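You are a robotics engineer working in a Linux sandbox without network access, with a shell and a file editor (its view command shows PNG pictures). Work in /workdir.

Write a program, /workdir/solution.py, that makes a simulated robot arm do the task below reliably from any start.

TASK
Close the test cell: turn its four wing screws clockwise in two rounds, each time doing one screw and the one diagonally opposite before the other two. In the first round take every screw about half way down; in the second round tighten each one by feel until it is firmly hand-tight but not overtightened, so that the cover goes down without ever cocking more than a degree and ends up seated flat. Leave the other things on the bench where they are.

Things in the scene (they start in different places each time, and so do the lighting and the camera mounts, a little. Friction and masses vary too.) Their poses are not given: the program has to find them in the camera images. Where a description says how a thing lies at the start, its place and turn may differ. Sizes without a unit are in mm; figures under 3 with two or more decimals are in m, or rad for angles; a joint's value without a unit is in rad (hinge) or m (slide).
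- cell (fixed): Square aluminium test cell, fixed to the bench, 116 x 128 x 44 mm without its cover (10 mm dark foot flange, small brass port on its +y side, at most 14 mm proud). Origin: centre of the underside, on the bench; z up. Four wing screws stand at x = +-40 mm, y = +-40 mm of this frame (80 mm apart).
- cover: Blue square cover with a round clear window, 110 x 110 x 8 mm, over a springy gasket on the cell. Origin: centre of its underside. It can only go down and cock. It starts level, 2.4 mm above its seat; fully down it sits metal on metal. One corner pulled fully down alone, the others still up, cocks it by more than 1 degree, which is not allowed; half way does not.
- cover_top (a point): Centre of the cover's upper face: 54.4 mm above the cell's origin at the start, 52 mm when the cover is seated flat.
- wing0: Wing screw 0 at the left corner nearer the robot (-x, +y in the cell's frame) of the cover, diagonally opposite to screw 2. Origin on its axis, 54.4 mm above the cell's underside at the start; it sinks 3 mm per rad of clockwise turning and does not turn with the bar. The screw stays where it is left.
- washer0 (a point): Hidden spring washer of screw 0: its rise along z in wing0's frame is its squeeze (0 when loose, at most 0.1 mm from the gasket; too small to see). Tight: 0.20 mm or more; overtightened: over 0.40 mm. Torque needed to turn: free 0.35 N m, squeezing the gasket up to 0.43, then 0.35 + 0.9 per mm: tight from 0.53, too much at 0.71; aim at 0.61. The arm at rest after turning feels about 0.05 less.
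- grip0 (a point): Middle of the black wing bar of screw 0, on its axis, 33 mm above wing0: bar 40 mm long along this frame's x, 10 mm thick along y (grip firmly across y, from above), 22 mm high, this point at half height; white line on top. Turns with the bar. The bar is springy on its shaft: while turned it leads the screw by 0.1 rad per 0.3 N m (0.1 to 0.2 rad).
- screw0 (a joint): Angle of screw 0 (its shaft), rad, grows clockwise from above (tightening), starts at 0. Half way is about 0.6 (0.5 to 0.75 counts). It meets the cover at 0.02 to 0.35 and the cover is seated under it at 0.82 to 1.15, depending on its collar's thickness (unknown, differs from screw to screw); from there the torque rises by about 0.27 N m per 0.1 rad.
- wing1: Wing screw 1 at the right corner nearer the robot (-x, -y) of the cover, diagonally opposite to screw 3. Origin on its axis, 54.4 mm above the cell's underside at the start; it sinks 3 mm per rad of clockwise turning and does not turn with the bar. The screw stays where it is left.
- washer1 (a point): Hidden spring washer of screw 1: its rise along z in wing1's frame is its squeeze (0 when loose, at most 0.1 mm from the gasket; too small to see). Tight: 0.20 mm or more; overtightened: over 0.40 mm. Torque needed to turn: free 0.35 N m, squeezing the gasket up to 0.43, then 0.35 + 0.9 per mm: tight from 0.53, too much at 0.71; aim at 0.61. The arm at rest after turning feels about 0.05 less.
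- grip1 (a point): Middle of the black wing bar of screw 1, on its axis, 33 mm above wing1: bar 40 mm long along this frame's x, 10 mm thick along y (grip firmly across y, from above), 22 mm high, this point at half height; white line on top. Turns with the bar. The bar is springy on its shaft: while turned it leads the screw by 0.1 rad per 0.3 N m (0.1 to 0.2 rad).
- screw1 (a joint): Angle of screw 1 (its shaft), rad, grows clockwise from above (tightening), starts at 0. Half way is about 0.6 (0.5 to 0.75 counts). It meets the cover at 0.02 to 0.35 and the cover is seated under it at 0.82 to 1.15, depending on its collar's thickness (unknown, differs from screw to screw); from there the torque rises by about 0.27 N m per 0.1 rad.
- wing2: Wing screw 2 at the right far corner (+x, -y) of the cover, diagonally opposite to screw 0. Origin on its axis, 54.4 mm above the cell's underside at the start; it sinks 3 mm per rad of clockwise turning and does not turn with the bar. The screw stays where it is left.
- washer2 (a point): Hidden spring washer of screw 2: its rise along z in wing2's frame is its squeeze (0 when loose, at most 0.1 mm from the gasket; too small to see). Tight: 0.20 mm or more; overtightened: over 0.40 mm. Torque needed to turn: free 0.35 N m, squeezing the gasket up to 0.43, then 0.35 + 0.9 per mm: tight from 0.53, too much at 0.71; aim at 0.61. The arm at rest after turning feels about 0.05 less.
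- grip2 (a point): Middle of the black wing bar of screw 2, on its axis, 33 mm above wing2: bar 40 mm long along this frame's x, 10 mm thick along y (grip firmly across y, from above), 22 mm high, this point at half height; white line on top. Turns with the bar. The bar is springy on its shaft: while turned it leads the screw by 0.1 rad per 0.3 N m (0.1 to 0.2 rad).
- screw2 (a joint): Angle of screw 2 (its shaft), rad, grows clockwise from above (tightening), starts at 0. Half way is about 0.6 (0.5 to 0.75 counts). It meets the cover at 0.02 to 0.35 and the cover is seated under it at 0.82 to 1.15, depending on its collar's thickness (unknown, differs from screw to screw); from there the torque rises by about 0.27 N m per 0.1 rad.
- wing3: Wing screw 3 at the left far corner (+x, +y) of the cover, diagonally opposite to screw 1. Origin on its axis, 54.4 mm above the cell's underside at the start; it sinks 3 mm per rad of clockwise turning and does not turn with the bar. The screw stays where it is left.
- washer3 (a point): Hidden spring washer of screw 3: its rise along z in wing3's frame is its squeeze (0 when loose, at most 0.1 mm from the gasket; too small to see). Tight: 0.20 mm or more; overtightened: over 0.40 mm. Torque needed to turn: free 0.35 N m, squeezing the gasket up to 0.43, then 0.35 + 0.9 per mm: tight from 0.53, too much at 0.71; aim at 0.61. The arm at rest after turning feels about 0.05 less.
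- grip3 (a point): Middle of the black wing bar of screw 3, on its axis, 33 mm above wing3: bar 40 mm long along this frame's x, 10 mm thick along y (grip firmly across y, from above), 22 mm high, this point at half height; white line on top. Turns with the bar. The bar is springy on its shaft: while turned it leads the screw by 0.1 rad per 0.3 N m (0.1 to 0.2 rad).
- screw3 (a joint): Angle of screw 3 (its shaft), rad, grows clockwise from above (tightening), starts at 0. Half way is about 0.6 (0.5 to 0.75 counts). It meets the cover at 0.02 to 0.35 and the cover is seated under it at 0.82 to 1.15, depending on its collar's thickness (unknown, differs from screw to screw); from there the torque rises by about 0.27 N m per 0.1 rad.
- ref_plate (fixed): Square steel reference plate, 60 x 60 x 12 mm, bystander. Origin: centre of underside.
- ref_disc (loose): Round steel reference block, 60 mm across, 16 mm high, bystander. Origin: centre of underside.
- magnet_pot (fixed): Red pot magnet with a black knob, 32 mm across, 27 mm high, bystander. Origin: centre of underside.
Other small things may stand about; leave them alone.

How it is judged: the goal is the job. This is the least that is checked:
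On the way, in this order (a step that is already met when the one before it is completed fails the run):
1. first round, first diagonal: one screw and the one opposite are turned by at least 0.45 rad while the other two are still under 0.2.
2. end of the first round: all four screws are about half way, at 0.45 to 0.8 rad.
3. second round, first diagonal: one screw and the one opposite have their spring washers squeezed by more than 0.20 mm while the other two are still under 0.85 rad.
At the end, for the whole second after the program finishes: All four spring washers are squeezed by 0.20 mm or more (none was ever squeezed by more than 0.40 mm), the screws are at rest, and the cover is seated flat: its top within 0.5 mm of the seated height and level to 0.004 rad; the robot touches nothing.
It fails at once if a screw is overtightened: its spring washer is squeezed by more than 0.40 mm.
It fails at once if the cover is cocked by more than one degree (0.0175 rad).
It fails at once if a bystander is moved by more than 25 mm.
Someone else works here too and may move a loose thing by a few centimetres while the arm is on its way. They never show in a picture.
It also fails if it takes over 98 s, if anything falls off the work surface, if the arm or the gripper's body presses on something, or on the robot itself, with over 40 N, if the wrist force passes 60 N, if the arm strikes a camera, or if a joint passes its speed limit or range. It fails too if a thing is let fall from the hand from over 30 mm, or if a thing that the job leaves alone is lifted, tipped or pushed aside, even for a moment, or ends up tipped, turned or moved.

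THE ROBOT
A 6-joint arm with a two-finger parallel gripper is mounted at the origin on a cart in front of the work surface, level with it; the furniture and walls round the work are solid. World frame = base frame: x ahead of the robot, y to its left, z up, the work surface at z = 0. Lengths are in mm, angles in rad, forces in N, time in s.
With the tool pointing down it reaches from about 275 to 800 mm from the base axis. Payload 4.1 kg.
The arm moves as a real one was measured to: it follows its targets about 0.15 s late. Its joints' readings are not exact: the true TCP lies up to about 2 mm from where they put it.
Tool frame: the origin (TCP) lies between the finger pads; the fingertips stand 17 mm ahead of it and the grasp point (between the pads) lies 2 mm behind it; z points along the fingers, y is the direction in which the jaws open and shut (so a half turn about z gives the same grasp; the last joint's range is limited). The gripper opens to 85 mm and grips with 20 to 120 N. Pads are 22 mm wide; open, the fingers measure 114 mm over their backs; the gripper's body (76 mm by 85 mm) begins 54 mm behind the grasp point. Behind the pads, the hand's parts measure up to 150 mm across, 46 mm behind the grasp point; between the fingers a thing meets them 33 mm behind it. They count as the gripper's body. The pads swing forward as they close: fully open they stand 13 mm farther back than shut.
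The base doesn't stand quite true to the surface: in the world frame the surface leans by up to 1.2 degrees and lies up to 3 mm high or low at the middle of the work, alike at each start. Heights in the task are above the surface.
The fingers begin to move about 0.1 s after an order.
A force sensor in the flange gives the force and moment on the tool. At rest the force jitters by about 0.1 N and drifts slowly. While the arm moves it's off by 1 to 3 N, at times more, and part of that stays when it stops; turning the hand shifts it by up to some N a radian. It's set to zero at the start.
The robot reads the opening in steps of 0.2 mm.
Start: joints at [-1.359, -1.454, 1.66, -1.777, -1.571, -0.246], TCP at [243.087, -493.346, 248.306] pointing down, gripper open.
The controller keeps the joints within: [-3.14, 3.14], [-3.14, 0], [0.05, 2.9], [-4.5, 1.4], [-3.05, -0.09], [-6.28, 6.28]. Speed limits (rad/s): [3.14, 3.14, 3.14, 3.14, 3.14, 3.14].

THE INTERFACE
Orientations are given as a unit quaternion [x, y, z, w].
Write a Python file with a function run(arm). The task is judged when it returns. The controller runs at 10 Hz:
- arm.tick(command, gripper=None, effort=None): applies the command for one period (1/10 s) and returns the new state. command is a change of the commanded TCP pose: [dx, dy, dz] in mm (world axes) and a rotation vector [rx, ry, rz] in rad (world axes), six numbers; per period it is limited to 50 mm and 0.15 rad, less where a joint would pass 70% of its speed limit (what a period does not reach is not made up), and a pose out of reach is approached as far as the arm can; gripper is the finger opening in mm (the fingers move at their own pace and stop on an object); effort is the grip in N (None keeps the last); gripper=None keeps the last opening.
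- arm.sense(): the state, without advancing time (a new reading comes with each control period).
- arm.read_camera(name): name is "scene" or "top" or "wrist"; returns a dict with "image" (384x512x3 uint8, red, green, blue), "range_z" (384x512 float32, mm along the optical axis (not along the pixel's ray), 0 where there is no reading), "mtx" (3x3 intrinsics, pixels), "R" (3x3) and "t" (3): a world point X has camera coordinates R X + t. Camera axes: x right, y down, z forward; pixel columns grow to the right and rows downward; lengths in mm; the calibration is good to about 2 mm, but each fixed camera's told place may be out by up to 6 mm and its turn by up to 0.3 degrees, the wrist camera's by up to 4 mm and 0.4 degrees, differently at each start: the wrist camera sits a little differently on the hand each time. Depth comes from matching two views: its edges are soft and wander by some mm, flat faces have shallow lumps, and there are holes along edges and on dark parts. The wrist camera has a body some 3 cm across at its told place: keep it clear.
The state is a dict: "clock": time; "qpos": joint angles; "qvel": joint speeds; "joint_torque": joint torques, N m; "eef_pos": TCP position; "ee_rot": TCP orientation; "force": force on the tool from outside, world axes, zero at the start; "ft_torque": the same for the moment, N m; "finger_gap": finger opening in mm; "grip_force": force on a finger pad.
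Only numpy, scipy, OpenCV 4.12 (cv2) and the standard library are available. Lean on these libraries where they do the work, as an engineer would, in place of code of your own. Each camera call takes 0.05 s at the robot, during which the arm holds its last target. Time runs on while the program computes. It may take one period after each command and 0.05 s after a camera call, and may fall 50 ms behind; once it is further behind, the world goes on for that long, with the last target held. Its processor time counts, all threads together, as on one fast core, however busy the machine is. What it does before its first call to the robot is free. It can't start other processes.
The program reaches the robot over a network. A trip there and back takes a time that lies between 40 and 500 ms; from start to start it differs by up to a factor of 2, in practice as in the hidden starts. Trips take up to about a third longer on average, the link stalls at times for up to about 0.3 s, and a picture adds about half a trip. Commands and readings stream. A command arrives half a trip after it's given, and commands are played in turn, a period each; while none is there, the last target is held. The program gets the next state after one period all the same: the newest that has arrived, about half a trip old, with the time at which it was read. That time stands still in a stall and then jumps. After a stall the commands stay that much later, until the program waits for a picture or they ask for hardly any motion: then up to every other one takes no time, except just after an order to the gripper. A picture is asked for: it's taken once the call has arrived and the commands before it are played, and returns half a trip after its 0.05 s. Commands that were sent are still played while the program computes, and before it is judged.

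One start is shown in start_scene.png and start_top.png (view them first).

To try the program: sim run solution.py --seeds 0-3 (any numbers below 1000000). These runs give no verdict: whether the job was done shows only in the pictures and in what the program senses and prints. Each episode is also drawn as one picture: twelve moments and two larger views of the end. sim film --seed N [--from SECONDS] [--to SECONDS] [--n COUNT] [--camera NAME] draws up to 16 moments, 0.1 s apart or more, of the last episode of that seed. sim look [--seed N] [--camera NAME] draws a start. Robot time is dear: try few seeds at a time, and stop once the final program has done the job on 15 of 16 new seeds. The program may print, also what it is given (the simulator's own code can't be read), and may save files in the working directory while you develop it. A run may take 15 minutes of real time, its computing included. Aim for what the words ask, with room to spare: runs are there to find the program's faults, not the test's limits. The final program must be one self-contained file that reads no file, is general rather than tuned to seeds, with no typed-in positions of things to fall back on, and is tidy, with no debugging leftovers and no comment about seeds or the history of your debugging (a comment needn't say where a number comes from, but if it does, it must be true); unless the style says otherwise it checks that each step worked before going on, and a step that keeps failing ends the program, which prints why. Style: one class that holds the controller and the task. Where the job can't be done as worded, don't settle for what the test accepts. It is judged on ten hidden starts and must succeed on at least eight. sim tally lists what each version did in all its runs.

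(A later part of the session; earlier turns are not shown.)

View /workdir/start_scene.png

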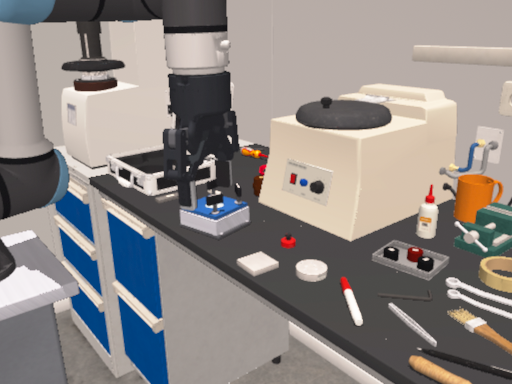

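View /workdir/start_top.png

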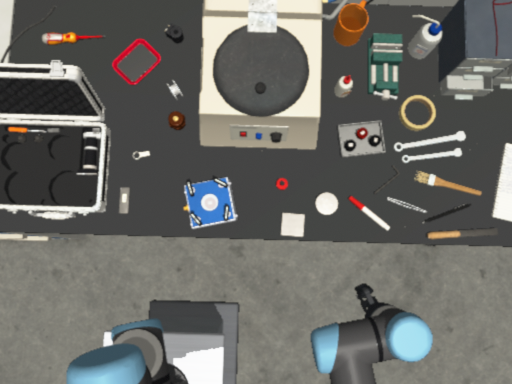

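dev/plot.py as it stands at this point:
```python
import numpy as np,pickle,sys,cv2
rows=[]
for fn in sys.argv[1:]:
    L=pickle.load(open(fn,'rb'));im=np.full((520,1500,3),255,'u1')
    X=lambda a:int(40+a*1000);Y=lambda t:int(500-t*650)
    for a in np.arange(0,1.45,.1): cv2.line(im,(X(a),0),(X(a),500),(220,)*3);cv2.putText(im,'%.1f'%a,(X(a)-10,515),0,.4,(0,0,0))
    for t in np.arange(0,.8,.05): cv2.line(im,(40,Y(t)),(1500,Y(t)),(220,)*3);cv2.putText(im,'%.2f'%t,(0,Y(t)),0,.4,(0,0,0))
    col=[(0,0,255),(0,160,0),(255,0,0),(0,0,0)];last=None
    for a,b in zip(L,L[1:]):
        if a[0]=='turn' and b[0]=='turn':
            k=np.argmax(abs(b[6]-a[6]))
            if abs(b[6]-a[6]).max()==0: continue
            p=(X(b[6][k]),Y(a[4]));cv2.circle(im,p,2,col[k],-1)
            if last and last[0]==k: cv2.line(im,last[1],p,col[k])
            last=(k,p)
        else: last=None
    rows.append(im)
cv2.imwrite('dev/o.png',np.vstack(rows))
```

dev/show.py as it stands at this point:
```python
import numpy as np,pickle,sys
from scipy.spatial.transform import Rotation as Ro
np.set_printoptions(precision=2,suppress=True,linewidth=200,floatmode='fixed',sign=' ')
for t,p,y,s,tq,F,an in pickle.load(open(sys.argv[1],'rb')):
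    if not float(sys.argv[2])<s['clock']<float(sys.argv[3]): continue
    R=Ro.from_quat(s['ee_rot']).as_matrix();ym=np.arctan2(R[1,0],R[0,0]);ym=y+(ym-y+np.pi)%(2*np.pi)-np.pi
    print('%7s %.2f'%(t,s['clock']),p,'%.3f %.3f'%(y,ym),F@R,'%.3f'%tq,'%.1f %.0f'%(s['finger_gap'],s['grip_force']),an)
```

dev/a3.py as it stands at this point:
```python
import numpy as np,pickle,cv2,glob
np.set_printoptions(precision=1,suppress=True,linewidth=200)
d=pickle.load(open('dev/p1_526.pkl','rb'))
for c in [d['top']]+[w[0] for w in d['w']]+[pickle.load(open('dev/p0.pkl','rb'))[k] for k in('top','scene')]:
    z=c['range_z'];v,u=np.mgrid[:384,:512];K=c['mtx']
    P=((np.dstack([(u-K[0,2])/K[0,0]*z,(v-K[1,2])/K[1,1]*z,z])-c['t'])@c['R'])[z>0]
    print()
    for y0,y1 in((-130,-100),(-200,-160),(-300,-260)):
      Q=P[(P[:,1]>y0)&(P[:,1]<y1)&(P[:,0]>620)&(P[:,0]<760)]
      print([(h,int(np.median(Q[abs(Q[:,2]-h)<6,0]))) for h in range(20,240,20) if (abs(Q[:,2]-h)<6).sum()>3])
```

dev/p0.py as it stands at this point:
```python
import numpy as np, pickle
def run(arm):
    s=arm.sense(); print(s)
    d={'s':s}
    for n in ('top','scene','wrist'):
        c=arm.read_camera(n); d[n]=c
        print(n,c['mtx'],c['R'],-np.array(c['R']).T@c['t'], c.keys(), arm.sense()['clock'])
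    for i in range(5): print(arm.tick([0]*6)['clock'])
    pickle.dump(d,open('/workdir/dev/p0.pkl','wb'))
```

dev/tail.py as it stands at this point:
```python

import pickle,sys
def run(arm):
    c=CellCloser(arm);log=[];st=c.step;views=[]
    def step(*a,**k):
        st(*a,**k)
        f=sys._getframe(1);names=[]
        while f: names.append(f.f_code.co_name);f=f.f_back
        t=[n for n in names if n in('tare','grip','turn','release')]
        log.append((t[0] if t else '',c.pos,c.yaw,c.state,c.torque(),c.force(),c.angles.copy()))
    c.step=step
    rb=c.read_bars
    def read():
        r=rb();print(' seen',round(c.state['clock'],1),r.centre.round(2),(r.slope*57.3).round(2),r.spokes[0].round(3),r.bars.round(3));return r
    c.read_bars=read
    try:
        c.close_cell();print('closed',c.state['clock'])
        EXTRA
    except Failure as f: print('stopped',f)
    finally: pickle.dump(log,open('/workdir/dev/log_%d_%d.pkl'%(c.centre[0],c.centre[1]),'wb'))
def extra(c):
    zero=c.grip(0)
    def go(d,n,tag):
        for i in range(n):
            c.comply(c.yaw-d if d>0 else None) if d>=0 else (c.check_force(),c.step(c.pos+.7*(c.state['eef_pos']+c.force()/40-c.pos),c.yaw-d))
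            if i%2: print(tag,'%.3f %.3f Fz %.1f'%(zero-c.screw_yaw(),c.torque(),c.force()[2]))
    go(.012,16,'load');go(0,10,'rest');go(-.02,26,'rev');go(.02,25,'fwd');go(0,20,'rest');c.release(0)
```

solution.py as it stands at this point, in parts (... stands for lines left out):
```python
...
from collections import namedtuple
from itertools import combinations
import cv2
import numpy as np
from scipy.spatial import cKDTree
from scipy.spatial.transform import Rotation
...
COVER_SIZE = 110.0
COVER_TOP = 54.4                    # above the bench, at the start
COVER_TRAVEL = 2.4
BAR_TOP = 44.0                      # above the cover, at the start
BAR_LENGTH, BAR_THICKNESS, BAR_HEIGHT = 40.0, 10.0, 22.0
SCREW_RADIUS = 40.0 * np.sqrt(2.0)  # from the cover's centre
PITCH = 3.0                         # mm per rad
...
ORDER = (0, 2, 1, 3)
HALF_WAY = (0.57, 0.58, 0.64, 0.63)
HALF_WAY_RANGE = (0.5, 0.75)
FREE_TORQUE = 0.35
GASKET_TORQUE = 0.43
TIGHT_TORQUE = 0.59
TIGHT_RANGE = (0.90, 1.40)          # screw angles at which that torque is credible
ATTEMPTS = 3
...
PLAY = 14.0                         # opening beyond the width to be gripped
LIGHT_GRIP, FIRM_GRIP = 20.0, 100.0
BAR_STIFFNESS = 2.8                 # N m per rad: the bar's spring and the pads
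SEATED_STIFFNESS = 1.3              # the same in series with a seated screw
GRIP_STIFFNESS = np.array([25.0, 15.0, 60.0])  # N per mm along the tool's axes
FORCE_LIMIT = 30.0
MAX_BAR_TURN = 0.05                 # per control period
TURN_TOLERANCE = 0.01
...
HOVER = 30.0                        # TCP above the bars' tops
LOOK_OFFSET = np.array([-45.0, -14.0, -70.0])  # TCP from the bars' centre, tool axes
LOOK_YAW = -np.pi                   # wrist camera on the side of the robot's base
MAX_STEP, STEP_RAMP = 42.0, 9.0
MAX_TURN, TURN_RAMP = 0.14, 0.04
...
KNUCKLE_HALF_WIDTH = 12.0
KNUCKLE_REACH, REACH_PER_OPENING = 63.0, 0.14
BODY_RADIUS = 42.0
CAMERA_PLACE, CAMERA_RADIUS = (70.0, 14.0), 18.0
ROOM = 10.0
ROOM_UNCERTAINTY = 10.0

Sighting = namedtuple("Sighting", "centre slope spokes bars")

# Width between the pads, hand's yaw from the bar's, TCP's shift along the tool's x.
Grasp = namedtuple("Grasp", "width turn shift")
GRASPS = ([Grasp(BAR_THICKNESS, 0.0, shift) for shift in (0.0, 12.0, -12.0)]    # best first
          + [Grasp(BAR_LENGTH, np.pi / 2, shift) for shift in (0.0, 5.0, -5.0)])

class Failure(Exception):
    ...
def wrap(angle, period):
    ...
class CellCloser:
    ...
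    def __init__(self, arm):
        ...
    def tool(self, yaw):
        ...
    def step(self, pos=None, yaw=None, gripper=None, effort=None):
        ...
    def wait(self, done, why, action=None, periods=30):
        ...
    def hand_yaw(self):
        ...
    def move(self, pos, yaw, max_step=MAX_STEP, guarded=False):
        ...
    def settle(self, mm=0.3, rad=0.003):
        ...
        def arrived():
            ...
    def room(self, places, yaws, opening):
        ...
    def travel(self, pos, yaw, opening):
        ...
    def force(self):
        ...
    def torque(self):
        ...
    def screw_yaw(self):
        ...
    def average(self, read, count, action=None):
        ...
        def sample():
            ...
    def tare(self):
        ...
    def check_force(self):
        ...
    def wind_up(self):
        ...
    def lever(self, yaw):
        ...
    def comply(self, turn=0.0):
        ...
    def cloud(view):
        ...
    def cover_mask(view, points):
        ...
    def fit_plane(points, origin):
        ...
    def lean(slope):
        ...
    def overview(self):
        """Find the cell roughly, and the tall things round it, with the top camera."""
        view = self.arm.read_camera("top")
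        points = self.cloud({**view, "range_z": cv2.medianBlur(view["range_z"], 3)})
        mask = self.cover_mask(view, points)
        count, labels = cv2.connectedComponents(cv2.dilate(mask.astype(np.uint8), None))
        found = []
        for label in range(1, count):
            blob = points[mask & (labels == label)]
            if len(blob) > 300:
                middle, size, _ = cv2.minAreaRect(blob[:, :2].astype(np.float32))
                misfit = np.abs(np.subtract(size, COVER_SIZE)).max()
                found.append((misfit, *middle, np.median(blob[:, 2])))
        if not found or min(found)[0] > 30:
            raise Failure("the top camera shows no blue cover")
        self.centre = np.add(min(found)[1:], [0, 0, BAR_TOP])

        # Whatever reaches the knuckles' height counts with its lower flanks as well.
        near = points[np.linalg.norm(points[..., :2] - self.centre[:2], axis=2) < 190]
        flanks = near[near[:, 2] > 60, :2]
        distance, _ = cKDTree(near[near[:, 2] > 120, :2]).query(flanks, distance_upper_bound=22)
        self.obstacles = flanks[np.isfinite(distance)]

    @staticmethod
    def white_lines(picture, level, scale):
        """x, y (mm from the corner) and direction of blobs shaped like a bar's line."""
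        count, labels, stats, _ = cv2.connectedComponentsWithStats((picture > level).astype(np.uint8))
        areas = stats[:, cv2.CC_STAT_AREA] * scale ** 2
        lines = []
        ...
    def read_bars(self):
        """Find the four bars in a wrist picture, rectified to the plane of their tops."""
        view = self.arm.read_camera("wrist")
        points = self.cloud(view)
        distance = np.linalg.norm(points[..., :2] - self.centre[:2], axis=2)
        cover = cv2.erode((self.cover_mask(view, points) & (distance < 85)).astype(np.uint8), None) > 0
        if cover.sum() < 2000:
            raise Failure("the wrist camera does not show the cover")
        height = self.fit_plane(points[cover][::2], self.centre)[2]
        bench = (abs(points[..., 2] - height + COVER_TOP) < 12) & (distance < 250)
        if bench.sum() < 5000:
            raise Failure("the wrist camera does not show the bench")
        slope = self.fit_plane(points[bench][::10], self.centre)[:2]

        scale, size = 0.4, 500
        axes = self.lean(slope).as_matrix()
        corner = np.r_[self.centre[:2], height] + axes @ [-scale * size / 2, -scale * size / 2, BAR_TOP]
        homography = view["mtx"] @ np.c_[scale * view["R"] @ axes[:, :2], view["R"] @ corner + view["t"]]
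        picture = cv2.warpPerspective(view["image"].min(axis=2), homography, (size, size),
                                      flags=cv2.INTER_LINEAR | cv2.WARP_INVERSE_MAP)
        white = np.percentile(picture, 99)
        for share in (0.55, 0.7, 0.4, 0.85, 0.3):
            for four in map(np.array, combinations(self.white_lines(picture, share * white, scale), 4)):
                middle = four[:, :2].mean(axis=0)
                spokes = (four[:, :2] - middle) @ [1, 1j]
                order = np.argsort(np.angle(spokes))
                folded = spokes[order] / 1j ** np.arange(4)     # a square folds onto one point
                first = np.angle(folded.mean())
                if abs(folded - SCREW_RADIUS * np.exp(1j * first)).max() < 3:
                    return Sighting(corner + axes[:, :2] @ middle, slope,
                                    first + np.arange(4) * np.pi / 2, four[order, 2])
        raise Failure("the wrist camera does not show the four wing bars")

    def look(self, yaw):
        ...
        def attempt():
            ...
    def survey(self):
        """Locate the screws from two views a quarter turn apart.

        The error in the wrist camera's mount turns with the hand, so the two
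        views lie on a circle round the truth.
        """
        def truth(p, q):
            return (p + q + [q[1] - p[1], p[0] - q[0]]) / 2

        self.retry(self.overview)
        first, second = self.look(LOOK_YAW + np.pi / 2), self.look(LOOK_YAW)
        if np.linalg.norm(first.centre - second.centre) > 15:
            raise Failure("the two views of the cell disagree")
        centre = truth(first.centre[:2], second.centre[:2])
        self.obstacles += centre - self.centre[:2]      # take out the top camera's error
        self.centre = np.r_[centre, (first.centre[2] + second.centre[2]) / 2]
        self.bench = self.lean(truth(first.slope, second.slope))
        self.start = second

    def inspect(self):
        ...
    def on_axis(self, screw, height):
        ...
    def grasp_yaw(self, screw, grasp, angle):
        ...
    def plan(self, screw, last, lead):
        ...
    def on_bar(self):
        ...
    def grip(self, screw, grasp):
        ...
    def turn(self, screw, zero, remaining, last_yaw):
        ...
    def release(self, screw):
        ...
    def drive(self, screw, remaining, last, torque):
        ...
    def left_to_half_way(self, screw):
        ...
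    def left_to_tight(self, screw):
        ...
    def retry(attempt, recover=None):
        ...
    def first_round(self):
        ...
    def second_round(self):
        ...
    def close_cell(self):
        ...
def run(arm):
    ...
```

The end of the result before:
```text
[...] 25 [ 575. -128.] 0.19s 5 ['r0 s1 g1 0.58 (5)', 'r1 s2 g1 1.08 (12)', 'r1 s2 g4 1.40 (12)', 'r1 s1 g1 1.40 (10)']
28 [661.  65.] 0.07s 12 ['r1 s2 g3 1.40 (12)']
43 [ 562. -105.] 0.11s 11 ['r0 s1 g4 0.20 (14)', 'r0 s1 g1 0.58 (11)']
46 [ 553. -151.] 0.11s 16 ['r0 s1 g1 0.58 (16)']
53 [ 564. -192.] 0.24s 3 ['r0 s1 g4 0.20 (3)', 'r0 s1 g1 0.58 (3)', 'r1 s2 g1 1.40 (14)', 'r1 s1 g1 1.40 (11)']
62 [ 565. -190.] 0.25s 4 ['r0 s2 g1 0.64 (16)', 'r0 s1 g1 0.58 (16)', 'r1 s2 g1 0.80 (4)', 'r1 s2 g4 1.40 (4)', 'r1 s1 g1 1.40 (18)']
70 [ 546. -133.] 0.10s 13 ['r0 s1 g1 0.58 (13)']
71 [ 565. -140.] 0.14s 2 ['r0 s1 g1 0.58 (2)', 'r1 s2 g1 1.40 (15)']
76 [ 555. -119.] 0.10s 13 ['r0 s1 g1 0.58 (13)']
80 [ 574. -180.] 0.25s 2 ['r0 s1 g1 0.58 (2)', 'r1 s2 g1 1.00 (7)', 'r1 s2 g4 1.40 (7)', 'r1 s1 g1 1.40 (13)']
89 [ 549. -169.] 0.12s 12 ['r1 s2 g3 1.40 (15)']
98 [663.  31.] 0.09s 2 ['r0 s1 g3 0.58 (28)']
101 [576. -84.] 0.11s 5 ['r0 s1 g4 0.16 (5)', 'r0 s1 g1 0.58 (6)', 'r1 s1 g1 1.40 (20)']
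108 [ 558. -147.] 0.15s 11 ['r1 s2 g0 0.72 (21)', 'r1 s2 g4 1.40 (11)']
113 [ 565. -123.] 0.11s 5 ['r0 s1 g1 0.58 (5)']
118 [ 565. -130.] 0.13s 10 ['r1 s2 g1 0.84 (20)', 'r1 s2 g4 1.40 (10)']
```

```bash
cd /workdir; cat > dev/a4.py <<'E'
import sys,pickle,time,numpy as np;sys.path.insert(0,'.')
from solution import *
d2=pickle.load(open('dev/p1_526.pkl','rb'));true=np.array([522.9,-68.7,0])
d=pickle.load(open('dev/p0.pkl','rb'))
for v,o in ((d2['top'],(527.9,-66.1,0)),(d2['w'][0][0],(521.7,-66.1,0)),(d2['w'][1][0],(525.4,-67.5,0)),(d2['w'][2][0],(524.5,-71.3,0))):
  for med in (0,1):
    P=CellCloser.cloud({**v,'range_z':cv2.medianBlur(v['range_z'],3) if med else v['range_z']}).reshape(-1,3)+true-o
    P=P[(P[:,0]>645)&(P[:,0]<720)&(P[:,1]<-50)&(P[:,1]>-200)]
    print(med,[(h,np.sort(P[abs(P[:,2]-h)<10,1])[-3:].round().tolist()) for h in (20,40,70,100,130,200) ], [(y,P[(P[:,2]>60)&(abs(P[:,1]-y)<3),0].min(initial=999).round()) for y in range(-70,-110,-6)].__repr__().replace('np.float64',''))
E
python3 dev/a4.py
```

```text
0 [(20, [-73.0, -71.0, -68.0]), (40, [-83.0, -83.0, -77.0]), (70, [-87.0, -86.0, -85.0]), (100, [-90.0, -89.0, -86.0]), (130, [-89.0, -88.0, -86.0]), (200, [-90.0, -90.0, -90.0])] [(-70, (999.0)), (-76, (999.0)), (-82, (696.0)), (-88, (682.0)), (-94, (678.0)), (-100, (678.0)), (-106, (677.0))]
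1 [(20, [-73.0, -71.0, -68.0]), (40, [-82.0, -81.0, -77.0]), (70, [-85.0, -85.0, -83.0]), (100, [-90.0, -88.0, -87.0]), (130, [-88.0, -87.0, -87.0]), (200, [-93.0, -92.0, -91.0])] [(-70, (999.0)), (-76, (999.0)), (-82, (684.0)), (-88, (681.0)), (-94, (680.0)), (-100, (678.0)), (-106, (677.0))]
0 [(20, [-76.0, -76.0, -76.0]), (40, [-79.0, -78.0, -78.0]), (70, [-81.0, -81.0, -80.0]), (100, [-83.0, -83.0, -83.0]), (130, []), (200, [])] [(-70, (999.0)), (-76, (999.0)), (-82, (670.0)), (-88, (668.0)), (-94, (668.0)), (-100, (668.0)), (-106, (667.0))]
1 [(20, [-76.0, -76.0, -76.0]), (40, [-78.0, -78.0, -78.0]), (70, [-81.0, -81.0, -80.0]), (100, [-82.0, -82.0, -82.0]), (130, []), (200, [])] [(-70, (999.0)), (-76, (999.0)), (-82, (671.0)), (-88, (669.0)), (-94, (669.0)), (-100, (669.0)), (-106, (668.0))]
0 [(20, [-76.0, -76.0, -76.0]), (40, [-77.0, -77.0, -77.0]), (70, [-79.0, -78.0, -58.0]), (100, [-80.0, -79.0, -79.0]), (130, [-106.0, -105.0, -96.0]), (200, [])] [(-70, (999.0)), (-76, (662.0)), (-82, (662.0)), (-88, (668.0)), (-94, (650.0)), (-100, (657.0)), (-106, (646.0))]
1 [(20, [-76.0, -76.0, -76.0]), (40, [-77.0, -77.0, -77.0]), (70, [-79.0, -78.0, -78.0]), (100, [-80.0, -79.0, -79.0]), (130, [-106.0, -105.0, -96.0]), (200, [])] [(-70, (999.0)), (-76, (662.0)), (-82, (662.0)), (-88, (669.0)), (-94, (650.0)), (-100, (657.0)), (-106, (646.0))]
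0 [(20, [-76.0, -76.0, -76.0]), (40, [-76.0, -76.0, -76.0]), (70, [-79.0, -79.0, -78.0]), (100, [-81.0, -81.0, -81.0]), (130, [-135.0, -134.0, -132.0]), (200, [])] [(-70, (999.0)), (-76, (680.0)), (-82, (669.0)), (-88, (667.0)), (-94, (668.0)), (-100, (668.0)), (-106, (668.0))]
1 [(20, [-76.0, -76.0, -76.0]), (40, [-76.0, -76.0, -76.0]), (70, [-79.0, -79.0, -79.0]), (100, [-81.0, -81.0, -81.0]), (130, [-138.0, -137.0, -136.0]), (200, [])] [(-70, (999.0)), (-76, (681.0)), (-82, (670.0)), (-88, (668.0)), (-94, (669.0)), (-100, (668.0)), (-106, (669.0))]
```

```bash
cd /workdir; python3 - <<'E'
s=open('solution.py').read()
def rep(a,b):
    global s
    assert s.count(a)==1,a
    s=s.replace(a,b)
rep('"centre slope spokes bars")','"centre slope spokes bars scenery")')
rep('''        """Find the cell roughly, and the tall things round it, with the top camera."""''','''        """Find the cell roughly with the top camera; return the points round it."""''')
rep('''
        # Whatever reaches the knuckles' height counts with its lower flanks as well.
        near = points[np.linalg.norm(points[..., :2] - self.centre[:2], axis=2) < 190]
        flanks = near[near[:, 2] > 60, :2]
        distance, _ = cKDTree(near[near[:, 2] > 120, :2]).query(flanks, distance_upper_bound=22)
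        self.obstacles = flanks[np.isfinite(distance)]
''','''        return points.reshape(-1, 3)

    def map_obstacles(self, points):
        """Whatever reaches the knuckles' height counts, with its lower flanks as well."""
        distance = np.linalg.norm(points[:, :2] - self.centre[:2], axis=1)
        raised = points[(points[:, 2] > 60) & (distance > SCREW_RADIUS + 25) & (distance < 190)]
        gap, _ = cKDTree(raised[raised[:, 2] > 120, :2]).query(raised[:, :2], distance_upper_bound=28)
        self.obstacles = np.unique(2 * np.round(raised[np.isfinite(gap), :2] / 2), axis=0)
''')
rep('''        scale, size = 0.4, 500
''','''        hand = cv2.dilate((points[..., 2] > self.pos[2] - 25).astype(np.uint8), np.ones((21, 21))) > 0
        scenery = points[~hand][::3]

        scale, size = 0.4, 500
''')
rep('''[::10], self.centre)[:2]

''','''[::10], self.centre)[:2]
''')
rep("four[order, 2])","four[order, 2], scenery)")
rep("        self.retry(self.overview)\n","        scenery = self.retry(self.overview)\n        self.map_obstacles(scenery)\n")
rep('''        self.obstacles += centre - self.centre[:2]      # take out the top camera's error
''','''        # Each camera's error in placing the cell is also its error in placing the rest.
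        scenery = np.vstack([scenery + np.r_[centre - self.centre[:2], 0],
                             first.scenery + np.r_[centre - first.centre[:2], 0]])
''')
rep('''        self.start = second
''','''        self.start = second
        self.map_obstacles(scenery)
''')
open('solution.py','w').write(s)
t=open('dev/tail.py').read()
t=t.replace("    c.read_bars=read\n","""    c.read_bars=read
    pl=c.plan
    def plan(i,last,lead):
        g,ch=pl(i,last,lead);yy=c.grasp_yaw(i,g,c.angles[i])-np.linspace(0,min(ch,last)-c.angles[i]+lead,30)
        r=c.room(c.on_axis(i,0)[:2]+g.shift*np.c_[np.cos(yy),np.sin(yy)],yy,g.width+PLAY).min()
        if r<25: print('  plan',round(c.state['clock'],1),i,g,round(ch,2),'room %.1f'%r,c.on_axis(i,0).round(),len(c.obstacles))
        return g,ch
    c.plan=plan
""").replace("c.grip(0)","c.grip(0,GRASPS[0])").replace("c.comply(c.yaw-d if d>0 else None) if d>=0 else (c.check_force(),c.step(c.pos+.7*(c.state['eef_pos']+c.force()/40-c.pos),c.yaw-d))","c.comply(d)")
open('dev/tail.py','w').write(t)
E
rm dev/log_*; (cat solution.py; sed 's/EXTRA/extra(c)/' dev/tail.py) > dev/t.py; sim run dev/t.py --seeds 4; (cat solution.py; sed 's/EXTRA/pass/' dev/tail.py) > dev/t.py; sim run dev/t.py --seeds 80; python3 dev/plot.py dev/log_*
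```

View /workdir/dev/o.png

```text
seed 4: ran (77.57 s)
  peaks (forces smoothed over 0.04 s; joint_speed as a share of its limit): {'wrist_N': 5.43, 'joint_speed': 0.48}
  printed:
     seen 2.4 [526.02 -65.69  92.7 ] [-0.98 -0.79] -2.606 [-0.549  0.649 -0.149  0.25 ]
     seen 4.4 [525.43 -64.49  92.63] [-0.83 -0.9 ] -2.609 [-0.549  0.648 -0.149  0.25 ]
    screw 0 at 0.57 rad, 0.40 N m
    screw 2 at 0.64 rad, 0.42 N m
    screw 1 at 0.58 rad, 0.37 N m
    screw 3 at 0.63 rad, 0.38 N m
     seen 31.3 [525.26 -64.93  91.32] [-0.83 -0.91] -2.61 [-1.117  0.069 -0.787 -0.381]
    first round, angles seen: [0.57 0.58 0.64 0.63]
    screw 0 at 1.13 rad, 0.58 N m
    screw 2 at 1.01 rad, 0.58 N m
    screw 1 at 1.19 rad, 0.58 N m
    screw 3 at 1.30 rad, 0.58 N m
     seen 61.2 [525.09 -64.88  90.38] [-0.82 -0.9 ] -2.609 [ 1.473 -0.536 -1.141 -1.048]
    second round, angles seen: [1.12 1.18 0.99 1.3 ] cover down by 2.2 mm
    closed 61.225
    load 1.118 0.002 Fz -0.4
    load 1.120 0.041 Fz -0.7
    load 1.119 0.112 Fz -0.7
    load 1.121 0.170 Fz -0.5
    load 1.127 0.221 Fz -0.6
    load 1.125 0.294 Fz -0.7
    load 1.127 0.353 Fz -0.4
    load 1.128 0.418 Fz 0.5
    rest 1.132 0.472 Fz 1.2
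    rest 1.129 0.503 Fz 0.6
    rest 1.132 0.498 Fz -0.6
    rest 1.131 0.500 Fz -0.5
    rest 1.133 0.495 Fz -0.5
    rev 1.133 0.494 Fz -0.1
    rev 1.130 0.427 Fz -0.4
    rev 1.132 0.315 Fz 0.1
    rev 1.130 0.209 Fz -0.2
    rev 1.126 0.108 Fz -0.5
    rev 1.123 -0.001 Fz -0.5
    rev 1.119 -0.096 Fz -0.1
    rev 1.116 -0.201 Fz -0.7
    rev 1.095 -0.254 Fz 1.0
    rev 1.065 -0.282 Fz 2.8
    rev 1.033 -0.303 Fz 2.6
    rev 1.002 -0.319 Fz 2.6
    rev 0.967 -0.341 Fz 2.6
    fwd 0.950 -0.346 Fz 2.4
    fwd 0.931 -0.340 Fz 2.1
    fwd 0.931 -0.266 Fz 0.5
    fwd 0.933 -0.163 Fz -0.7
    fwd 0.935 -0.089 Fz -0.9
    fwd 0.936 0.057 Fz -1.2
    fwd 0.941 0.146 Fz -0.5
    fwd 0.940 0.254 Fz -0.4
    fwd 0.945 0.360 Fz -0.0
    fwd 0.976 0.385 Fz -0.3
    fwd 1.006 0.415 Fz 0.0
    fwd 1.018 0.433 Fz 0.5
    rest 1.075 0.502 Fz 0.5
    rest 1.097 0.526 Fz 0.3
    rest 1.099 0.534 Fz -0.2
    rest 1.101 0.528 Fz -0.2
    rest 1.098 0.536 Fz -0.7
    rest 1.103 0.524 Fz -0.7
    rest 1.101 0.529 Fz -0.4
    rest 1.100 0.531 Fz -0.8
    rest 1.098 0.537 Fz -0.3
    rest 1.100 0.533 Fz -0.6
seed 4 drawn, picture: /workdir/pics/film_7_4.png
1 run
seed 80: stopped at 25.28 s: the arm or the gripper's body pressed on something with over 40 N (gripper body on polisher_c4) (25.28 s)
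  peaks (forces smoothed over 0.04 s; joint_speed as a share of its limit): {'wrist_N': 29.55, 'joint_speed': 0.48}
  printed:
     seen 2.4 [ 576.19 -181.91   98.42] [-0.94 -0.68] -2.301 [-0.241  0.957  0.156  0.556]
     seen 5.3 [ 571.77 -183.1    98.38] [-0.73 -0.93] -2.303 [-0.245  0.958  0.158  0.552]
    screw 0 at 0.56 rad, 0.41 N m
      plan 11.8 2 Grasp(width=10.0, turn=0.0, shift=12.0) inf room 18.2 [ 611. -138.   97.] 4096
    screw 2 at 0.64 rad, 0.39 N m
      plan 18.7 1 Grasp(width=10.0, turn=0.0, shift=12.0) inf room -2.1 [ 615. -218.   98.] 4096
seed 80 drawn, picture: /workdir/pics/film_8_80.png
1 run
```

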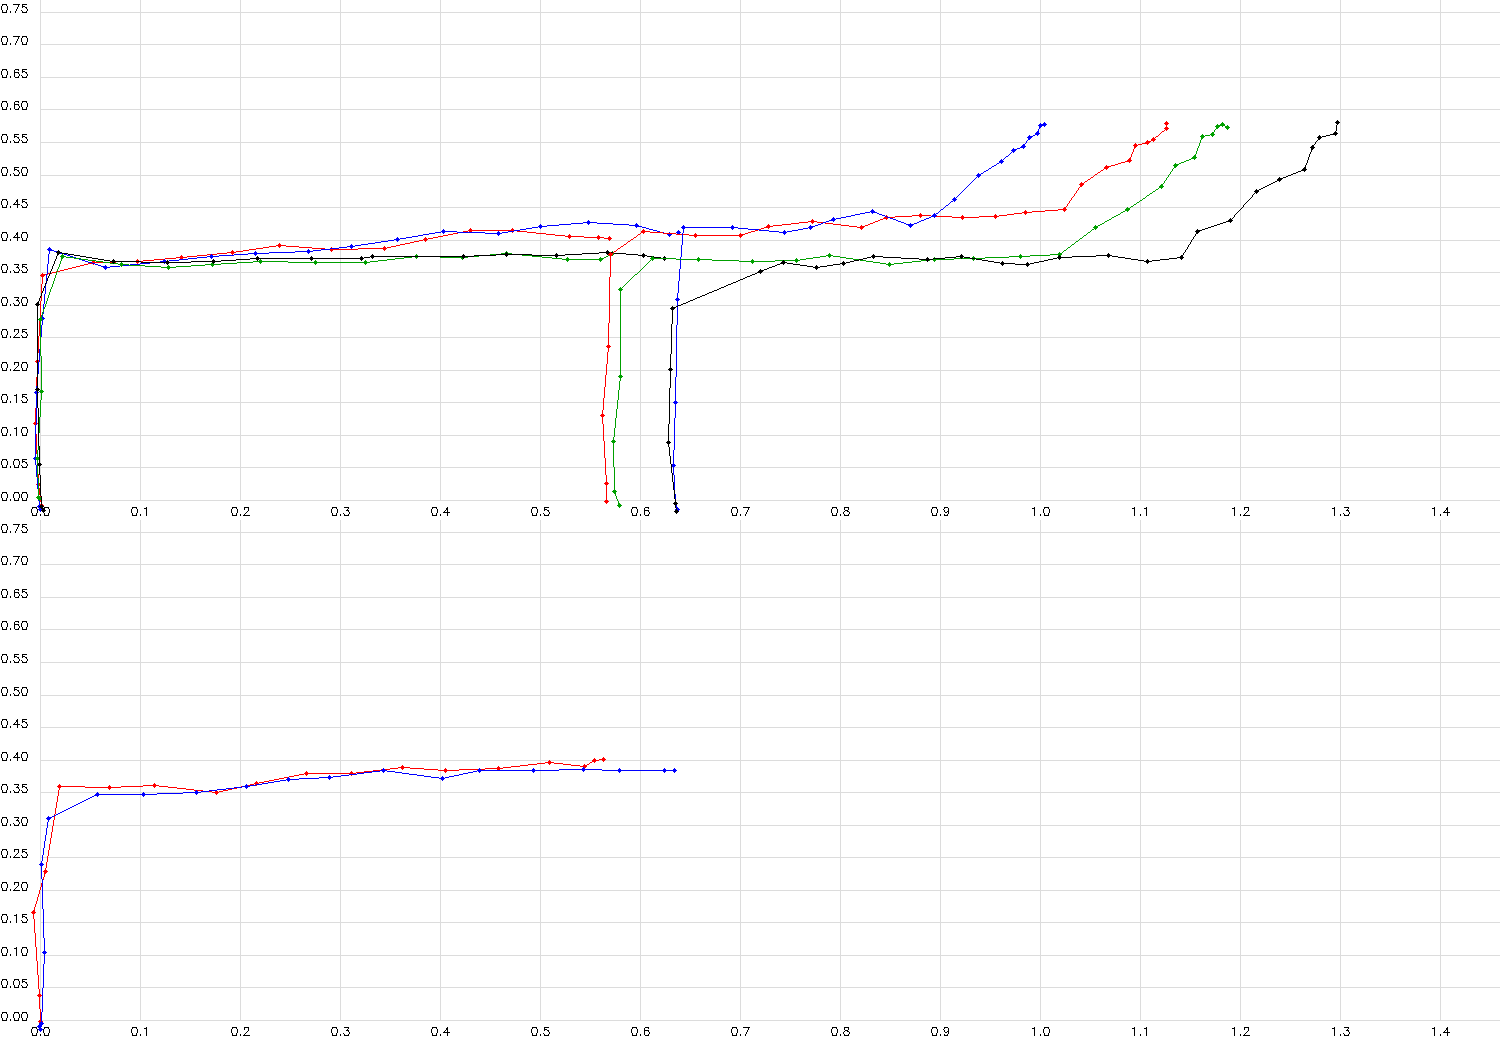

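```bash
cd /workdir; ls dev/log*; python3 dev/show.py dev/log_57* 19.5 26
```

View /workdir/pics/film_8_80.png

```text
dev/log.pkl
dev/log_526_-64.pkl
dev/log_573_-180.pkl
   grip 19.52 [ 605.45 -184.39  127.94] -2.836 -3.252 [-0.48  0.02  0.19] -0.010 24.1 0 [ 0.56  0.00  0.64  0.00]
   grip 19.62 [ 606.22 -193.52  128.07] -2.697 -3.117 [-0.17  0.48  1.18] -0.034 24.1 0 [ 0.56  0.00  0.64  0.00]
   grip 19.73 [ 606.98 -202.65  128.21] -2.559 -2.968 [-0.05  0.26 -0.10] -0.011 24.1 0 [ 0.56  0.00  0.64  0.00]
   grip 19.83 [ 607.75 -211.78  128.34] -2.421 -2.830 [ 0.11  0.82 -0.43] -0.014 24.1 0 [ 0.56  0.00  0.64  0.00]
   grip 19.93 [ 608.41 -219.61  128.45] -2.302 -2.692 [ 1.21  0.17 -0.02] -0.003 24.1 0 [ 0.56  0.00  0.64  0.00]
   grip 20.02 [ 608.84 -224.82  128.53] -2.223 -2.565 [ 0.24  0.63  1.17] 0.006 24.1 0 [ 0.56  0.00  0.64  0.00]
   grip 20.12 [ 609.06 -227.43  128.57] -2.184 -2.433 [ 1.22  1.51  0.37] 0.010 24.1 0 [ 0.56  0.00  0.64  0.00]
   grip 20.23 [ 608.93 -227.55  120.88] -2.184 -2.322 [ 1.50  0.56  0.87] 0.026 24.1 0 [ 0.56  0.00  0.64  0.00]
   grip 20.33 [ 608.79 -227.69  112.34] -2.184 -2.239 [ 1.74  1.54 -0.21] 0.024 24.1 0 [ 0.56  0.00  0.64  0.00]
   grip 20.43 [ 608.65 -227.83  103.80] -2.184 -2.203 [ 1.15  1.59 -0.97] 0.003 24.1 0 [ 0.56  0.00  0.64  0.00]
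   grip 20.52 [ 608.51 -227.96   95.26] -2.184 -2.190 [ 1.23  1.48 -0.26] 0.032 24.1 0 [ 0.56  0.00  0.64  0.00]
   grip 20.62 [ 608.38 -228.09   87.58] -2.184 -2.186 [ 0.82  1.10 -0.26] 0.024 24.1 0 [ 0.56  0.00  0.64  0.00]
   grip 20.73 [ 608.38 -228.09   87.58] -2.184 -2.185 [14.35 13.07 -3.77] -0.510 24.1 0 [ 0.56  0.00  0.64  0.00]
   grip 20.82 [ 608.38 -228.09   87.58] -2.184 -2.185 [ 8.18 10.05 -0.59] -0.404 24.1 0 [ 0.56  0.00  0.64  0.00]
   grip 20.93 [ 608.38 -228.09   87.58] -2.184 -2.185 [ 7.55  9.18 -0.59] -0.421 24.1 0 [ 0.56  0.00  0.64  0.00]
   grip 21.03 [ 608.38 -228.09   87.58] -2.184 -2.185 [ 7.97  9.42 -0.11] -0.440 24.1 0 [ 0.56  0.00  0.64  0.00]
   tare 21.13 [ 608.38 -228.09   87.58] -2.184 -2.185 [ 8.11  9.90  0.18] -0.454 24.1 0 [ 0.56  0.00  0.64  0.00]
   tare 21.23 [ 608.38 -228.09   87.58] -2.184 -2.185 [ 8.27  9.86  0.23] -0.451 24.1 0 [ 0.56  0.00  0.64  0.00]
   tare 21.32 [ 608.38 -228.09   87.58] -2.184 -2.185 [ 8.19  9.77  0.05] -0.446 24.1 0 [ 0.56  0.00  0.64  0.00]
   tare 21.43 [ 608.38 -228.09   87.58] -2.184 -2.185 [ 7.90  9.58  0.11] -0.448 24.1 0 [ 0.56  0.00  0.64  0.00]
   grip 21.53 [ 608.38 -228.09   87.58] -2.184 -2.185 [-0.01 -0.19  0.15] 0.010 24.1 0 [ 0.56  0.00  0.64  0.00]
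   grip 21.63 [ 608.38 -228.09   87.58] -2.184 -2.185 [ 0.18 -0.14 -0.14] 0.006 24.1 0 [ 0.56  0.00  0.64  0.00]
   grip 21.72 [ 608.38 -228.09   87.58] -2.184 -2.185 [-6.50 -6.93  0.38] 0.401 20.4 0 [ 0.56  0.00  0.64  0.00]
   grip 21.82 [ 608.38 -228.09   87.58] -2.184 -2.184 [-6.86 -8.35 -0.58] 0.462 9.6 25 [ 0.56  0.00  0.64  0.00]
   grip 21.93 [ 608.38 -228.09   87.58] -2.184 -2.184 [-6.64 -8.50 -0.90] 0.458 9.6 25 [ 0.56  0.00  0.64  0.00]
   grip 22.03 [ 608.82 -228.22   87.61] -2.184 -2.184 [-6.20 -7.65 -3.11] 0.466 8.1 105 [ 0.56  0.00  0.64  0.00]
   grip 22.13 [ 608.93 -228.25   87.72] -2.184 -2.184 [-6.51 -7.32 -2.73] 0.461 8.1 105 [ 0.56  0.00  0.64  0.00]
   grip 22.23 [ 608.95 -228.23   87.76] -2.184 -2.184 [-6.27 -5.68 -3.73] 0.465 8.1 105 [ 0.56  0.00  0.64  0.00]
   grip 22.33 [ 608.95 -228.18   87.79] -2.184 -2.184 [-5.92 -4.00 -4.15] 0.466 8.1 104 [ 0.56  0.00  0.64  0.00]
   grip 22.38 [ 608.97 -228.13   87.82] -2.184 -2.184 [-5.64 -3.66 -4.12] 0.469 8.1 104 [ 0.56  0.00  0.64  0.00]
   grip 22.53 [ 608.97 -228.14   87.83] -2.184 -2.184 [-5.47 -3.18 -3.93] 0.458 8.1 104 [ 0.56  0.00  0.64  0.00]
   grip 22.63 [ 608.96 -228.11   87.84] -2.184 -2.184 [-5.25 -3.57 -3.46] 0.461 8.1 104 [ 0.56  0.00  0.64  0.00]
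   grip 22.72 [ 608.96 -228.12   87.84] -2.184 -2.184 [-5.20 -3.63 -3.53] 0.462 8.1 104 [ 0.56  0.00  0.64  0.00]
   grip 22.83 [ 608.99 -228.12   87.85] -2.184 -2.184 [-4.98 -4.12 -3.06] 0.469 8.1 104 [ 0.56  0.00  0.64  0.00]
   grip 22.93 [ 608.99 -228.14   87.86] -2.184 -2.184 [-5.17 -4.13 -3.05] 0.475 8.1 104 [ 0.56  0.00  0.64  0.00]
   grip 23.01 [ 608.98 -228.15   87.84] -2.184 -2.184 [-5.03 -4.09 -3.08] 0.469 8.1 104 [ 0.56  0.00  0.64  0.00]
   grip 23.12 [ 609.00 -228.14   87.86] -2.184 -2.184 [-4.89 -4.00 -2.94] 0.464 8.1 104 [ 0.56  0.00  0.64  0.00]
   grip 23.23 [ 608.99 -228.13   87.84] -2.184 -2.184 [-4.91 -3.87 -3.09] 0.466 8.1 104 [ 0.56  0.00  0.64  0.00]
   grip 23.32 [ 608.99 -228.14   87.85] -2.184 -2.184 [-4.89 -3.69 -2.81] 0.462 8.1 104 [ 0.56  0.00  0.64  0.00]
   grip 23.43 [ 608.98 -228.15   87.84] -2.184 -2.184 [-4.71 -3.79 -3.19] 0.471 8.1 104 [ 0.56  0.00  0.64  0.00]
   grip 23.52 [ 608.98 -228.15   87.83] -2.184 -2.184 [-4.89 -3.45 -3.19] 0.467 8.1 104 [ 0.56  0.00  0.64  0.00]
   grip 23.61 [ 608.97 -228.14   87.84] -2.184 -2.184 [-4.86 -3.63 -2.96] 0.464 8.1 104 [ 0.56  0.00  0.64  0.00]
   grip 23.71 [ 608.96 -228.14   87.84] -2.184 -2.184 [-4.97 -3.78 -2.98] 0.464 8.1 104 [ 0.56  0.00  0.64  0.00]
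   grip 23.83 [ 608.96 -228.12   87.83] -2.184 -2.184 [-4.90 -3.89 -3.35] 0.462 8.1 104 [ 0.56  0.00  0.64  0.00]
   grip 23.93 [ 608.98 -228.15   87.85] -2.184 -2.184 [-5.04 -3.83 -3.11] 0.461 8.1 104 [ 0.56  0.00  0.64  0.00]
   grip 24.03 [ 608.97 -228.13   87.82] -2.184 -2.184 [-4.86 -3.85 -2.86] 0.460 8.1 104 [ 0.56  0.00  0.64  0.00]
   grip 24.12 [ 608.98 -228.13   87.84] -2.184 -2.184 [-5.15 -3.94 -3.05] 0.466 8.1 104 [ 0.56  0.00  0.64  0.00]
   grip 24.22 [ 608.99 -228.12   87.84] -2.184 -2.184 [-5.01 -3.50 -3.00] 0.465 8.1 104 [ 0.56  0.00  0.64  0.00]
   grip 24.33 [ 608.98 -228.12   87.82] -2.184 -2.184 [-4.98 -3.88 -2.81] 0.465 8.1 104 [ 0.56  0.00  0.64  0.00]
   grip 24.40 [ 608.99 -228.13   87.84] -2.184 -2.184 [-5.05 -3.90 -3.17] 0.463 8.1 104 [ 0.56  0.00  0.64  0.00]
   grip 24.40 [ 608.99 -228.12   87.84] -2.184 -2.184 [-5.05 -3.90 -3.17] 0.463 8.1 104 [ 0.56  0.00  0.64  0.00]
   grip 24.62 [ 609.00 -228.12   87.84] -2.184 -2.184 [-4.85 -3.74 -3.25] 0.456 8.1 104 [ 0.56  0.00  0.64  0.00]
   grip 24.71 [ 608.99 -228.14   87.87] -2.184 -2.184 [-4.93 -3.87 -3.17] 0.468 8.1 104 [ 0.56  0.00  0.64  0.00]
   grip 24.83 [ 609.00 -228.15   87.86] -2.184 -2.184 [-4.71 -3.71 -3.04] 0.467 8.1 104 [ 0.56  0.00  0.64  0.00]
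   grip 24.93 [ 608.99 -228.12   87.84] -2.184 -2.184 [-4.92 -4.05 -2.74] 0.468 8.1 104 [ 0.56  0.00  0.64  0.00]
release 25.02 [ 609.55 -228.48   87.84] -2.128 -2.184 [-4.99 -3.69 -3.13] 0.469 8.1 104 [ 0.56  0.00  0.64  0.00]
release 25.12 [ 610.12 -228.82   87.83] -2.073 -2.181 [-4.32 -3.75 -2.86] 0.443 8.1 104 [ 0.56  0.00  0.64  0.00]
release 25.21 [ 610.72 -229.13   87.83] -2.017 -2.158 [ 0.27  5.30 -4.89] -0.308 8.1 105 [ 0.56  0.00  0.64  0.00]
```

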